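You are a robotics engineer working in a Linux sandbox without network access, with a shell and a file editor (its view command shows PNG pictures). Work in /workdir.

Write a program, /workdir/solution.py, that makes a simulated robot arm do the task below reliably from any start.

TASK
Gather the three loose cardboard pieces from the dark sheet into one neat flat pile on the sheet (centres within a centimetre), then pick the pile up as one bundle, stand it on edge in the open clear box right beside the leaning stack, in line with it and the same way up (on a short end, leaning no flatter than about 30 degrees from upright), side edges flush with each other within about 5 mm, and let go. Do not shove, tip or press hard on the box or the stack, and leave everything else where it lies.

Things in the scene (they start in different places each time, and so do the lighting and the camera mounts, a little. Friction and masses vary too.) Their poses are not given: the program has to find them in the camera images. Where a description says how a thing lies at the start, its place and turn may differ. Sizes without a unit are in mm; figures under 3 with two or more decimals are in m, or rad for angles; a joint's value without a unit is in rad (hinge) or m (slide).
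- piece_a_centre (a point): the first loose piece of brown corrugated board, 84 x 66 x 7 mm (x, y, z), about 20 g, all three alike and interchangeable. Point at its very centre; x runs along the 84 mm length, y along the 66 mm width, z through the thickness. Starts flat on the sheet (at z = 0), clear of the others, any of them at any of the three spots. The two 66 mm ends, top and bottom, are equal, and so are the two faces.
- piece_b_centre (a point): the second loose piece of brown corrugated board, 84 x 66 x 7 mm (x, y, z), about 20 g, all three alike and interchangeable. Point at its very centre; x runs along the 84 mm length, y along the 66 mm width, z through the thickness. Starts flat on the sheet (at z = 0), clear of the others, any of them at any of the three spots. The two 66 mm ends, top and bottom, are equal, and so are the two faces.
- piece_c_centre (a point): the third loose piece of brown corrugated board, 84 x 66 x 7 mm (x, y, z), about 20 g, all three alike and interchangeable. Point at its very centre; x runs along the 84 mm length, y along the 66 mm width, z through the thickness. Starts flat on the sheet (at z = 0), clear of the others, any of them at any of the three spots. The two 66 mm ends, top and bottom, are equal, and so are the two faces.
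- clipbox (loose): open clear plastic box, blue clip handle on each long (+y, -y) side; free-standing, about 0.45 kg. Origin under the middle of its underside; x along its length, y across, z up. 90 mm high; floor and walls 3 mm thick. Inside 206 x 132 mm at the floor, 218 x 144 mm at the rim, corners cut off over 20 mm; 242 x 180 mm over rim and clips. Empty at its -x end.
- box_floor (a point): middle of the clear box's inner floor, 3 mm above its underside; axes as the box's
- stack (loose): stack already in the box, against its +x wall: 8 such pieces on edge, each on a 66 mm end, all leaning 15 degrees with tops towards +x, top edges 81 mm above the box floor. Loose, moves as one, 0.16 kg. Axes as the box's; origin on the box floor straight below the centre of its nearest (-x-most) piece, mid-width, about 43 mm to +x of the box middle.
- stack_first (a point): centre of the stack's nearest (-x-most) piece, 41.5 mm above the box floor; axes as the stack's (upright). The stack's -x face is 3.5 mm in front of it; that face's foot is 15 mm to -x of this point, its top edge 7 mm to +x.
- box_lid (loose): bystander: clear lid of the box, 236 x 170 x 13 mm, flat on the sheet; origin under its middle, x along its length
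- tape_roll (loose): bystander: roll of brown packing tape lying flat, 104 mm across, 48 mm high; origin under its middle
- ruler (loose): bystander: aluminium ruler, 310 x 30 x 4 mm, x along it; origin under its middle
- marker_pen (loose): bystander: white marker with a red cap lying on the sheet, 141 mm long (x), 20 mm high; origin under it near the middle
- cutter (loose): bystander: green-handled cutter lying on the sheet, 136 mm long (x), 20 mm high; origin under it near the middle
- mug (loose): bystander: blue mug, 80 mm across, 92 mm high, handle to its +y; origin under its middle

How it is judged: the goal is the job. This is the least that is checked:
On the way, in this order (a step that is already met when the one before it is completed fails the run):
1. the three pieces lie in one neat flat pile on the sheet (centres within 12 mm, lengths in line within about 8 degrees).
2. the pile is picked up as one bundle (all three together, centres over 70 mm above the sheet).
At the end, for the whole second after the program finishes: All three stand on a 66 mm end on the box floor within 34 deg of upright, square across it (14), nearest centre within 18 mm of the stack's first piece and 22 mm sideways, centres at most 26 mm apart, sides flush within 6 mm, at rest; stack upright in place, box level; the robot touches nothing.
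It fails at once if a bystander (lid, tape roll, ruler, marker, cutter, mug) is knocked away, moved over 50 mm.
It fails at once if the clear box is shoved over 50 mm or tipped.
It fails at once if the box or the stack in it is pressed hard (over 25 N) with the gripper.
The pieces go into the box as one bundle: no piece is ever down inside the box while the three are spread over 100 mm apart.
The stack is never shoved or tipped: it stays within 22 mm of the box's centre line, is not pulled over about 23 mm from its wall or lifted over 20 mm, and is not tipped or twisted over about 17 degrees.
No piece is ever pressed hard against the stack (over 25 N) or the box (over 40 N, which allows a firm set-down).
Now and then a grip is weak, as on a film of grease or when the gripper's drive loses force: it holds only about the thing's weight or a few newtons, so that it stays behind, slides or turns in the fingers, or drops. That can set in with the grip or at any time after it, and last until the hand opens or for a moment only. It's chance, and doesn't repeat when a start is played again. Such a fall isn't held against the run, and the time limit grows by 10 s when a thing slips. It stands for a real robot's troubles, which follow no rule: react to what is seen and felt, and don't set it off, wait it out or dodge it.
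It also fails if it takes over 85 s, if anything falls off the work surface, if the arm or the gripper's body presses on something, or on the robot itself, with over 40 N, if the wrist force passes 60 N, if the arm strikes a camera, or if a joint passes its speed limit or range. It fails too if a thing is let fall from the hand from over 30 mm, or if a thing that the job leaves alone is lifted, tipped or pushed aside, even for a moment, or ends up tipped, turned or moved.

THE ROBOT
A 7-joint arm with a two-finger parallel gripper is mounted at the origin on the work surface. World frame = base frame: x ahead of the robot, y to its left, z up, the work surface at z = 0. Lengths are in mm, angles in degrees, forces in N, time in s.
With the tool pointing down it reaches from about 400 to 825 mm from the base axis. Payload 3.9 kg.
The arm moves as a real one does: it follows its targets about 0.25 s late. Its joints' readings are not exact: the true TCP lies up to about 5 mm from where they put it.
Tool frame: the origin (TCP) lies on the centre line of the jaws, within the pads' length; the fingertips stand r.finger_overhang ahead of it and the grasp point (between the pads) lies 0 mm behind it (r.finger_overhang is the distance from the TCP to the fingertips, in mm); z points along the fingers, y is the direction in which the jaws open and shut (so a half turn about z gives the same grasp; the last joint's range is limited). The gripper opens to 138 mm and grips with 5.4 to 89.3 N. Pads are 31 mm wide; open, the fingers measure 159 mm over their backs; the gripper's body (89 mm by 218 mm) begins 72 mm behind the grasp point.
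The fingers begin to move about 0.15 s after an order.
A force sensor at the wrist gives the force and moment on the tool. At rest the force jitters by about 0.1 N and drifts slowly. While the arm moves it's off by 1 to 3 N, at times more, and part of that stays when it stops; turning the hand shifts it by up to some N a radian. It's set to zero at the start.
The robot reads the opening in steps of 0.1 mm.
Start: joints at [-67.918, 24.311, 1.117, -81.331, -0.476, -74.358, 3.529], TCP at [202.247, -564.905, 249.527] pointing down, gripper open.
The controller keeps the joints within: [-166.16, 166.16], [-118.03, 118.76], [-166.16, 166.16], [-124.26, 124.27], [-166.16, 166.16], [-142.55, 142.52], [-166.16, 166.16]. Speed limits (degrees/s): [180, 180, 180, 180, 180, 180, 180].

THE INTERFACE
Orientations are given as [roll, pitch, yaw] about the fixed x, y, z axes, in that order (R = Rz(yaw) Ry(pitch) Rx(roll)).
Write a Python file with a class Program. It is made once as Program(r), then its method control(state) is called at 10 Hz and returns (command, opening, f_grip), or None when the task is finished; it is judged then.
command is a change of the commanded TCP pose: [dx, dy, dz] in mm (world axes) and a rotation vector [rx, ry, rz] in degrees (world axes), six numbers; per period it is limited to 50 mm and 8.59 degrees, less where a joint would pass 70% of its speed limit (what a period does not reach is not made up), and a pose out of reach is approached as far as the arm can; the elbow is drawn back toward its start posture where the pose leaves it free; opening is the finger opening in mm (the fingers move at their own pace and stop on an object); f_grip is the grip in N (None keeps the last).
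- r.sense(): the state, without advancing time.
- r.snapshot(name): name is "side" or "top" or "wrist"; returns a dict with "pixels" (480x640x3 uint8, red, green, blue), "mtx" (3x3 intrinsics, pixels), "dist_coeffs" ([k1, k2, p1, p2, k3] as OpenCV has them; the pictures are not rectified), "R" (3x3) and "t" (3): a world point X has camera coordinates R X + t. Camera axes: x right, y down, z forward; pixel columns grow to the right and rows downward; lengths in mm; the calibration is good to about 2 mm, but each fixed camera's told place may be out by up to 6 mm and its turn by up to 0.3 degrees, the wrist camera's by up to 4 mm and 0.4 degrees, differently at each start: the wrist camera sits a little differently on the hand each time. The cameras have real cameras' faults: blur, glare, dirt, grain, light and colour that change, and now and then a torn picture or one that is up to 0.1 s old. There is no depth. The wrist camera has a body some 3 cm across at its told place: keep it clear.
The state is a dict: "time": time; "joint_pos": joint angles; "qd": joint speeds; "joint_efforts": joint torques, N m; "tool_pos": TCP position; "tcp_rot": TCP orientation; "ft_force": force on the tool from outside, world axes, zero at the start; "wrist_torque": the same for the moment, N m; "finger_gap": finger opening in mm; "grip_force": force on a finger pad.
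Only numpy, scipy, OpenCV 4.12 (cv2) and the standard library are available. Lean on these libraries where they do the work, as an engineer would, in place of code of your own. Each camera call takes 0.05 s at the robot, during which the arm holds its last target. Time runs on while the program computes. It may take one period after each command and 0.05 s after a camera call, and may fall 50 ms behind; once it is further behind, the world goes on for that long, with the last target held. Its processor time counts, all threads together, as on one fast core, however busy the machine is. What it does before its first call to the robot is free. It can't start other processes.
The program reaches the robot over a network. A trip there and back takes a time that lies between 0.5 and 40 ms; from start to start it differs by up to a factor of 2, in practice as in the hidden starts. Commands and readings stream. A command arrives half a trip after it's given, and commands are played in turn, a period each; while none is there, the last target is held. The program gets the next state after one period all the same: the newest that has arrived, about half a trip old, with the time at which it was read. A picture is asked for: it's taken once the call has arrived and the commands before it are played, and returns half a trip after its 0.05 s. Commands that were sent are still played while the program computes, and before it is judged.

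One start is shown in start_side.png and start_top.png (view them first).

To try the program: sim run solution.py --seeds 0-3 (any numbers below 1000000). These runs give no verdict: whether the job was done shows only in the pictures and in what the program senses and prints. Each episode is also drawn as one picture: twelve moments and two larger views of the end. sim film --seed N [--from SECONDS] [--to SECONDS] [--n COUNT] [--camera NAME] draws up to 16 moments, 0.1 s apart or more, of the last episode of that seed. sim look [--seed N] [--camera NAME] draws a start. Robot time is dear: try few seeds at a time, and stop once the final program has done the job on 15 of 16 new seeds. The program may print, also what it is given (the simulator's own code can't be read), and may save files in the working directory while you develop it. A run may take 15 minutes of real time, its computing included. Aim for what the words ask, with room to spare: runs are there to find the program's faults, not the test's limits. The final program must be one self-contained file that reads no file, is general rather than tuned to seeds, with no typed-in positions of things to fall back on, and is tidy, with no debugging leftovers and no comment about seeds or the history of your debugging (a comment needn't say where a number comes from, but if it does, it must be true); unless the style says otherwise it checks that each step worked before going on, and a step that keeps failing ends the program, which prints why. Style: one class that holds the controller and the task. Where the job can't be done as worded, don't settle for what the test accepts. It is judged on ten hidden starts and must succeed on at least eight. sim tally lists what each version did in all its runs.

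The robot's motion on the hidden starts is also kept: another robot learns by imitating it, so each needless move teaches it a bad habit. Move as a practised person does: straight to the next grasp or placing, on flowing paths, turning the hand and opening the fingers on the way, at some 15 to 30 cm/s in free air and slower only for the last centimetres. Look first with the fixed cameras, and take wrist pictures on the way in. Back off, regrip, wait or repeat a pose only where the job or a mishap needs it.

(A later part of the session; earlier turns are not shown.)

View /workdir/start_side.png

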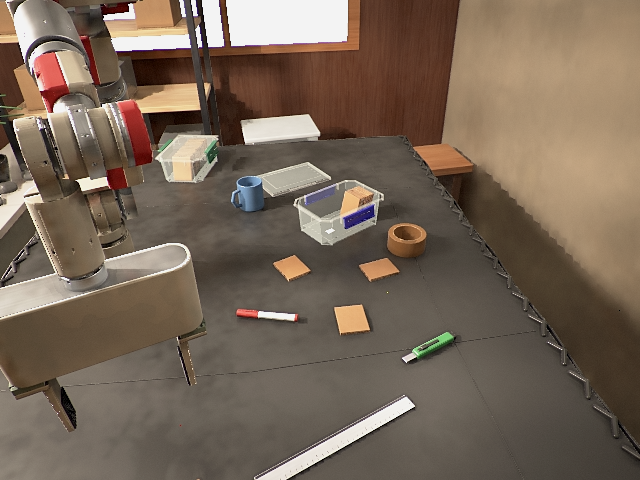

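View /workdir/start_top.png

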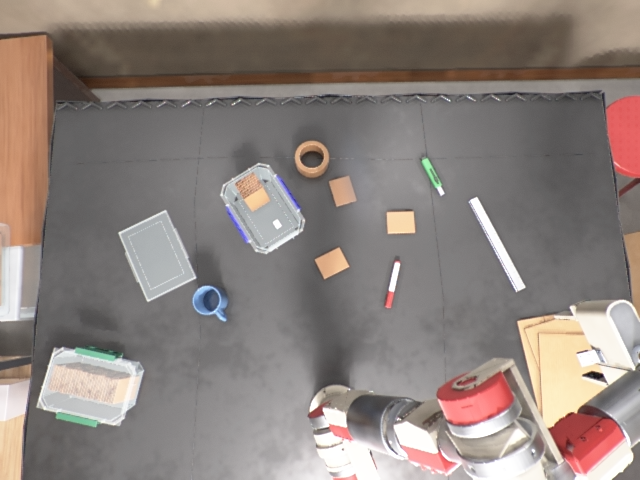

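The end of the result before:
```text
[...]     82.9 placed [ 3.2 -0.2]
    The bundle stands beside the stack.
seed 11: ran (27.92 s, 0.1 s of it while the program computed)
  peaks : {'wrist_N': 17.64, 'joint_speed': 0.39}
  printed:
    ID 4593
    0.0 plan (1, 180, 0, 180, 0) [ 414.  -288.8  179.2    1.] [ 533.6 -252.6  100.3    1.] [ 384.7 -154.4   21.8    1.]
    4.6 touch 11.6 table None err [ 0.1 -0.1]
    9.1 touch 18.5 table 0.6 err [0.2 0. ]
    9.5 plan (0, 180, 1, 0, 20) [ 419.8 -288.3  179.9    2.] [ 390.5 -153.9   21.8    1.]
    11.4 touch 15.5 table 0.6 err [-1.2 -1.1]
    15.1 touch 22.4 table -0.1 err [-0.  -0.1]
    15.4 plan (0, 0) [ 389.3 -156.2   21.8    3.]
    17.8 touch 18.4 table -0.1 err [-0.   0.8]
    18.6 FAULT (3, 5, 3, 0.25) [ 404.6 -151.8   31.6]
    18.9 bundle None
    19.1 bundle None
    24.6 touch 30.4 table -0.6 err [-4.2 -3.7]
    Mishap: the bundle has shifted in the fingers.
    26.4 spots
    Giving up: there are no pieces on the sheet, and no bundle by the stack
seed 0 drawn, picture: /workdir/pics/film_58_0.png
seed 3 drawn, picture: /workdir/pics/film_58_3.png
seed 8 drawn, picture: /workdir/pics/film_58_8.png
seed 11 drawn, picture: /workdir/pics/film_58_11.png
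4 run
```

```bash
cd /workdir; python3 -m dev.show 9488 18 44; python3 -m dev.show 3169 11 68 m2.png; python3 -m dev.show 4593 17 99 m3.png; python3 -m dev.tr 4593 18 25.2 | cut -c1-112
```

View /workdir/m.png

View /workdir/m2.png

View /workdir/m3.png

```text
18.05 [ 403.2 -150.7   19.4   21.8   58. ] [-0.6 -2.8 -1. ] [179.6  58.3  21.3] [4.3 0.4 4.3] 50 65.8 26.3 [  1.
18.15 [ 403.2 -150.7   19.4   21.8   58. ] [-0.6 -2.8 -1. ] [179.6  58.3  21.3] [3.6 0.1 3.3] 50 65.8 27.3 [  1.
18.25 [ 403.2 -150.7   23.2   21.8   58. ] [-0.6 -2.7 -4.8] [179.6  58.3  21.4] [ 2.8 -0.5  1.6] 50 65.8 26.1 [ 
18.35 [ 403.2 -150.7   34.2   21.8   58. ] [ -0.6  -2.8 -15.8] [179.7  58.3  21.4] [ 4.2 -0.5  3. ] 50 65.8 26.0
18.45 [ 403.6 -148.    51.6   21.8   57.4] [ -1.   -5.3 -33.1] [179.8  58.2  21.6] [ 2.4 -2.5 -0. ] 50 66.0 24.9
18.55 [ 404.8 -140.2   73.9   21.9   55.6] [ -1.6 -12.2 -53.5] [-179.6   57.8   21.8] [ 2.   0.2 -3.6] 50 65.8 2
18.65 [ 406.7 -127.5   99.4   22.    52.7] [ -2.2 -24.4 -67.8] [-179.9   57.5   21.6] [ 1.6  0.3 -2.1] 50 65.8 2
18.75 [ 409.3 -110.3  126.    22.2   48.7] [ -3.7 -37.1 -78.1] [-179.9   56.8   21.7] [ 1.1  0.2 -1.9] 50 65.8 2
18.85 [412.5 -89.2 151.5  22.4  43.9] [ -5.2 -51.1 -83.5] [180.   55.1  21.7] [ 2.2  0.3 -1.8] 50 65.8 24.9 [  2
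18.95 [416.2 -64.9 173.8  22.7  38.3] [ -6.8 -64.6 -82. ] [179.8  52.6  21.7] [ 1.2  0.1 -1.1] 50 66.1 2.9 [  2.
19.10 [413.1 -68.1 170.6  22.6  39.1] [ -0.1 -40.3 -41.6] [179.5  47.6  21.6] [2.1 0.7 0.2] 50 66.2 2.7 [  4.4  
19.25 [404.1 -77.2 161.4  22.5  41.2] [10.6 -7.7 -3.5] [179.6  42.5  22.1] [0.8 0.5 1.9] 50 65.8 24.9 [  6.   36
19.35 [390.7 -90.7 147.7  22.4  44.4] [24.7 18.9 19.4] [179.9  40.4  22.8] [1.5 4.9 0.3] 50 65.7 24.9 [  6.9  34
19.45 [ 374.9 -106.7  131.6   22.2   48.2] [36.7 33.9 35.7] [179.8  40.3  22.6] [1.  0.9 0.6] 50 65.8 24.9 [  6.
19.55 [ 359.1 -122.7  115.4   22.1   51.9] [45.4 47.1 47.1] [-180.    41.3   22.8] [0.6 0.7 2.5] 50 65.8 24.9 [ 
19.65 [ 345.7 -136.3  101.7   21.9   55.1] [48.4 50.7 48.3] [-179.9   43.7   22.7] [ 2.2  0.9 -0.4] 50 65.8 24.9
19.75 [ 336.7 -145.3   92.6   21.8   57.3] [43.8 44.7 43.1] [180.   47.   22.4] [ 2.5  0.8 -1.6] 50 65.8 24.9 [ 
19.85 [ 333.6 -148.5   89.4   21.8   58. ] [33.  33.7 31.6] [-180.    50.3   22.2] [ 1.3  0.3 -2.7] 50 65.8 24.9
19.95 [ 334.5 -148.2   88.5   21.8   58. ] [19.4 20.3 19.6] [-179.9   53.2   22.1] [ 1.3  0.3 -2. ] 50 65.8 24.9
20.05 [ 337.  -147.1   86.1   21.8   58. ] [ 6.7  8.3 12.9] [-179.8   55.4   21.8] [ 1.1  0.1 -1.4] 50 65.8 24.9
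20.15 [ 341.2 -145.5   82.1   21.8   58. ] [-3.4 -0.9 12.1] [180.   56.8  21.4] [ 1.1 -0.9 -1. ] 50 65.8 24.9 [ 
20.25 [ 346.7 -143.3   76.8   21.8   58. ] [-9.8 -3.3 13.4] [-179.9   57.4   21.7] [ 1.9  1.2 -0.9] 50 65.8 24.9
20.35 [ 353.3 -140.6   70.4   21.8   58. ] [-17.6  -6.   16.7] [-179.8   57.9   21.8] [ 1.7  0.6 -0.6] 50 66.1 6
20.45 [ 360.7 -137.7   63.3   21.8   58. ] [-22.8  -9.1  19.9] [-180.    58.2   21.6] [ 1.6  0.5 -1.2] 50 66.1 6
20.55 [ 368.4 -134.6   55.9   21.8   58. ] [-24.4 -11.8  22.3] [179.6  58.1  21.3] [ 1.4  0.5 -1.1] 50 66.1 6.0 
20.65 [ 376.1 -131.5   48.4   21.8   58. ] [-25.  -13.1  23.6] [179.5  58.   21.4] [ 1.4 -0.5 -1. ] 50 66.1 6.0 
20.75 [ 383.5 -128.5   41.3   21.8   58. ] [-25.  -11.7  23.9] [179.7  58.   21.6] [ 1.3  0.5 -1.8] 50 66.1 6.0 
20.85 [ 390.1 -125.9   35.    21.8   58. ] [-24.  -10.6  23.2] [179.8  58.   21.7] [ 1.7  0.2 -1.2] 50 66.1 6.0 
20.95 [ 395.6 -123.7   29.7   21.8   58. ] [-22.   -9.3  21.3] [179.9  58.   21.8] [ 1.3  0.7 -1.1] 50 66.1 6.0 
21.05 [ 399.8 -122.    25.7   21.8   58. ] [-19.   -7.9  18.4] [179.9  58.   21.8] [ 1.3  0.7 -1.2] 50 66.1 6.0 
21.15 [ 402.3 -121.    23.2   21.8   58. ] [-15.   -6.2  14.6] [180.   58.   21.8] [ 2.2  0.1 -0.6] 50 66.1 6.0 
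21.25 [ 403.2 -120.7   22.4   21.8   58. ] [-10.3  -4.3  10. ] [180.   58.   21.8] [ 2.3  1.2 -1.4] 50 66.1 6.1 
21.35 [ 403.2 -120.7   22.4   21.8   58. ] [-7.8 -3.5  8.9] [179.6  58.5  21.3] [0.1 0.2 6.3] 50 66.1 9.6 [  3.5
21.45 [ 403.2 -120.7   22.4   21.8   58. ] [-6.8 -3.2  8.7] [179.5  59.   21.1] [-0.7 -0.7  8. ] 50 66.1 10.1 [ 
21.55 [ 403.2 -120.7   22.4   21.8   58. ] [-5.8 -2.9  8.5] [179.4  59.2  20.9] [-1.1 -0.3  9.5] 50 66.1 11.1 [ 
21.65 [ 403.2 -120.7   22.4   21.8   58. ] [-5.5 -2.8  8.4] [179.3  59.4  20.8] [-1.5  0.2 10.9] 50 66.1 11.7 [ 
21.75 [ 403.2 -120.7   22.4   21.8   58. ] [-5.2 -2.9  8.3] [179.3  59.4  20.7] [-1.8 -0.1 11.4] 50 66.1 12.0 [ 
21.85 [ 403.2 -120.7   22.4   21.8   58. ] [-5.2 -2.9  8.3] [179.3  59.4  20.7] [-2.  -0.1 11.7] 50 66.1 12.1 [ 
21.95 [ 403.2 -120.7   22.4   21.8   58. ] [-5.2 -2.9  8.3] [179.3  59.4  20.7] [-2.  -0.  11.8] 50 66.1 12.1 [ 
22.05 [ 403.2 -120.7   22.4   21.8   58. ] [-5.2 -2.9  8.3] [179.3  59.4  20.7] [-2.2  0.1 11.6] 50 66.1 12.2 [ 
22.15 [ 403.2 -120.7   22.4   21.8   58. ] [-5.2 -2.9  8.3] [179.3  59.4  20.7] [-2.1 -0.1 11.9] 50 66.1 12.2 [ 
22.25 [ 403.2 -120.7   22.4   21.8   58. ] [-4.9 -2.9  8.3] [179.2  59.4  20.7] [-1.5  0.1 11.6] 50 66.1 12.2 [ 
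22.35 [ 403.2 -120.7   22.4   21.8   58. ] [-4.9 -2.9  8.3] [179.2  59.4  20.7] [-1.8  0.1 11.7] 50 66.1 12.1 [ 
22.45 [ 403.2 -120.7   22.4   21.8   58. ] [-4.9 -2.8  8.3] [179.2  59.4  20.7] [-1.8 -0.1 11.6] 50 66.1 12.1 [ 
22.55 [ 403.2 -120.7   22.4   21.8   58. ] [-4.9 -2.8  8.3] [179.2  59.5  20.7] [-2.  -0.1 11.7] 50 66.1 12.1 [ 
22.65 [ 403.2 -120.7   22.4   21.8   58. ] [-4.8 -2.9  8.3] [179.2  59.4  20.8] [-1.7 -0.1 11.8] 50 66.1 12.1 [ 
22.75 [ 403.2 -120.7   22.4   21.8   58. ] [-4.8 -2.8  8.3] [179.2  59.5  20.8] [-1.6  0.  11.6] 50 66.1 12.1 [ 
22.85 [ 403.2 -120.7   22.4   21.8   58. ] [-4.8 -2.8  8.3] [179.2  59.5  20.8] [-1.6  0.  11.8] 50 66.1 12.1 [ 
22.95 [ 403.2 -120.7   22.4   21.8   58. ] [-4.8 -2.8  8.3] [179.2  59.5  20.8] [-1.8  0.  11.6] 50 66.1 12.1 [ 
23.05 [ 403.2 -120.7   22.4   21.8   58. ] [-4.7 -2.8  8.3] [179.2  59.5  20.8] [-1.8 -0.  11.6] 50 66.1 12.1 [ 
23.15 [ 403.2 -120.7   22.4   21.8   58. ] [-4.8 -2.8  8.3] [179.2  59.5  20.8] [-1.7 -0.1 11.7] 50 66.1 12.1 [ 
23.25 [ 403.2 -120.7   22.4   21.8   58. ] [-4.8 -2.8  8.3] [179.2  59.5  20.8] [-1.8 -0.2 11.7] 50 66.1 12.0 [ 
23.35 [ 403.2 -120.7   22.4   21.8   58. ] [-4.7 -2.8  8.3] [179.2  59.5  20.8] [-1.9 -0.  11.5] 50 66.1 12.0 [ 
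23.45 [ 403.2 -120.7   22.4   21.8   58. ] [-4.7 -2.8  8.3] [179.2  59.5  20.8] [-1.9 -0.3 11.5] 50 66.1 12.0 [ 
23.55 [ 403.2 -120.7   22.4   21.8   58. ] [-4.7 -2.7  8.3] [179.2  59.5  20.8] [-1.6 -0.  11.4] 50 66.1 12.1 [ 
23.65 [ 403.2 -120.7   22.4   21.8   58. ] [-4.7 -2.7  8.3] [179.2  59.5  20.8] [-1.8  0.1 11.5] 50 66.1 12.0 [ 
23.75 [ 403.2 -120.7   22.4   21.8   58. ] [-4.7 -2.7  8.3] [179.2  59.5  20.8] [-1.8 -0.1 11.5] 50 66.1 12.0 [ 
23.85 [ 403.2 -120.7   22.4   21.8   58. ] [-4.7 -2.7  8.3] [179.2  59.5  20.8] [-1.9 -0.2 11.3] 50 66.1 11.9 [ 
23.95 [ 403.2 -120.7   22.4   21.8   58. ] [-4.7 -2.7  8.3] [179.2  59.5  20.8] [-2.  -0.1 11.4] 50 66.1 11.9 [ 
24.05 [ 403.2 -120.7   22.4   21.8   58. ] [-4.6 -2.7  8.3] [179.2  59.5  20.8] [-1.6 -0.2 11.4] 50 66.1 12.0 [ 
24.15 [ 403.2 -120.7   21.4   21.8   58. ] [-4.6 -2.7  9.3] [179.2  59.5  20.8] [-1.8 -0.1 11.3] 50 66.1 11.9 [ 
24.25 [ 403.2 -120.7   20.4   21.8   58. ] [-4.6 -2.7 10.3] [179.2  59.5  20.8] [-1.6 -0.3 11.3] 50 66.1 11.9 [ 
24.35 [ 403.2 -120.7   19.4   21.8   58. ] [-4.6 -2.9 11.2] [179.1  59.5  20.8] [-1.2  0.3 12.1] 50 66.1 12.6 [ 
24.45 [ 403.2 -120.7   18.4   21.8   58. ] [-4.4 -3.3 12.1] [179.   59.6  20.8] [-1.3  1.  13.2] 50 66.1 12.9 [ 
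24.55 [ 403.2 -120.7   31.4   21.8   58. ] [-4.2 -3.7 -1. ] [178.9  59.6  20.8] [-0.7  0.3 14.7] 91 66.1 13.6 [ 
24.65 [ 403.2 -120.7   31.4   21.8   58. ] [-4.1 -3.4 -1.1] [178.9  59.7  20.8] [-0.2  0.6 17. ] 91 65.7 33.7 [ 
24.75 [ 403.2 -120.7   31.4   21.8   58. ] [-4.  -3.  -1.2] [179.1  59.6  20.9] [ 0.4  1.8 14.3] 91 71.7 6.9 [  
24.85 [ 403.2 -120.7   35.5   21.8   58. ] [ -1.5   1.2 -11.9] [-179.6   58.5   22. ] [ 2.6  6.9 -0.6] 88 88.5 0
24.95 [ 403.2 -120.7   47.5   21.8   58. ] [ -0.6   1.5 -21.7] [-179.1   58.4   22.8] [ 2.8 -0.5  2.2] 88 91.4 0
25.05 [ 403.6 -124.1   66.1   21.8   57.2] [  0.1   6.2 -38.2] [-179.2   58.1   22.8] [ 1.5  1.6 -1.2] 88 89.7 0
25.15 [ 404.7 -134.3   89.6   21.7   54.7] [ -0.1  16.9 -55.5] [-179.4   57.9   22.7] [ 1.6  0.5 -2.4] 88 88.7 0
```

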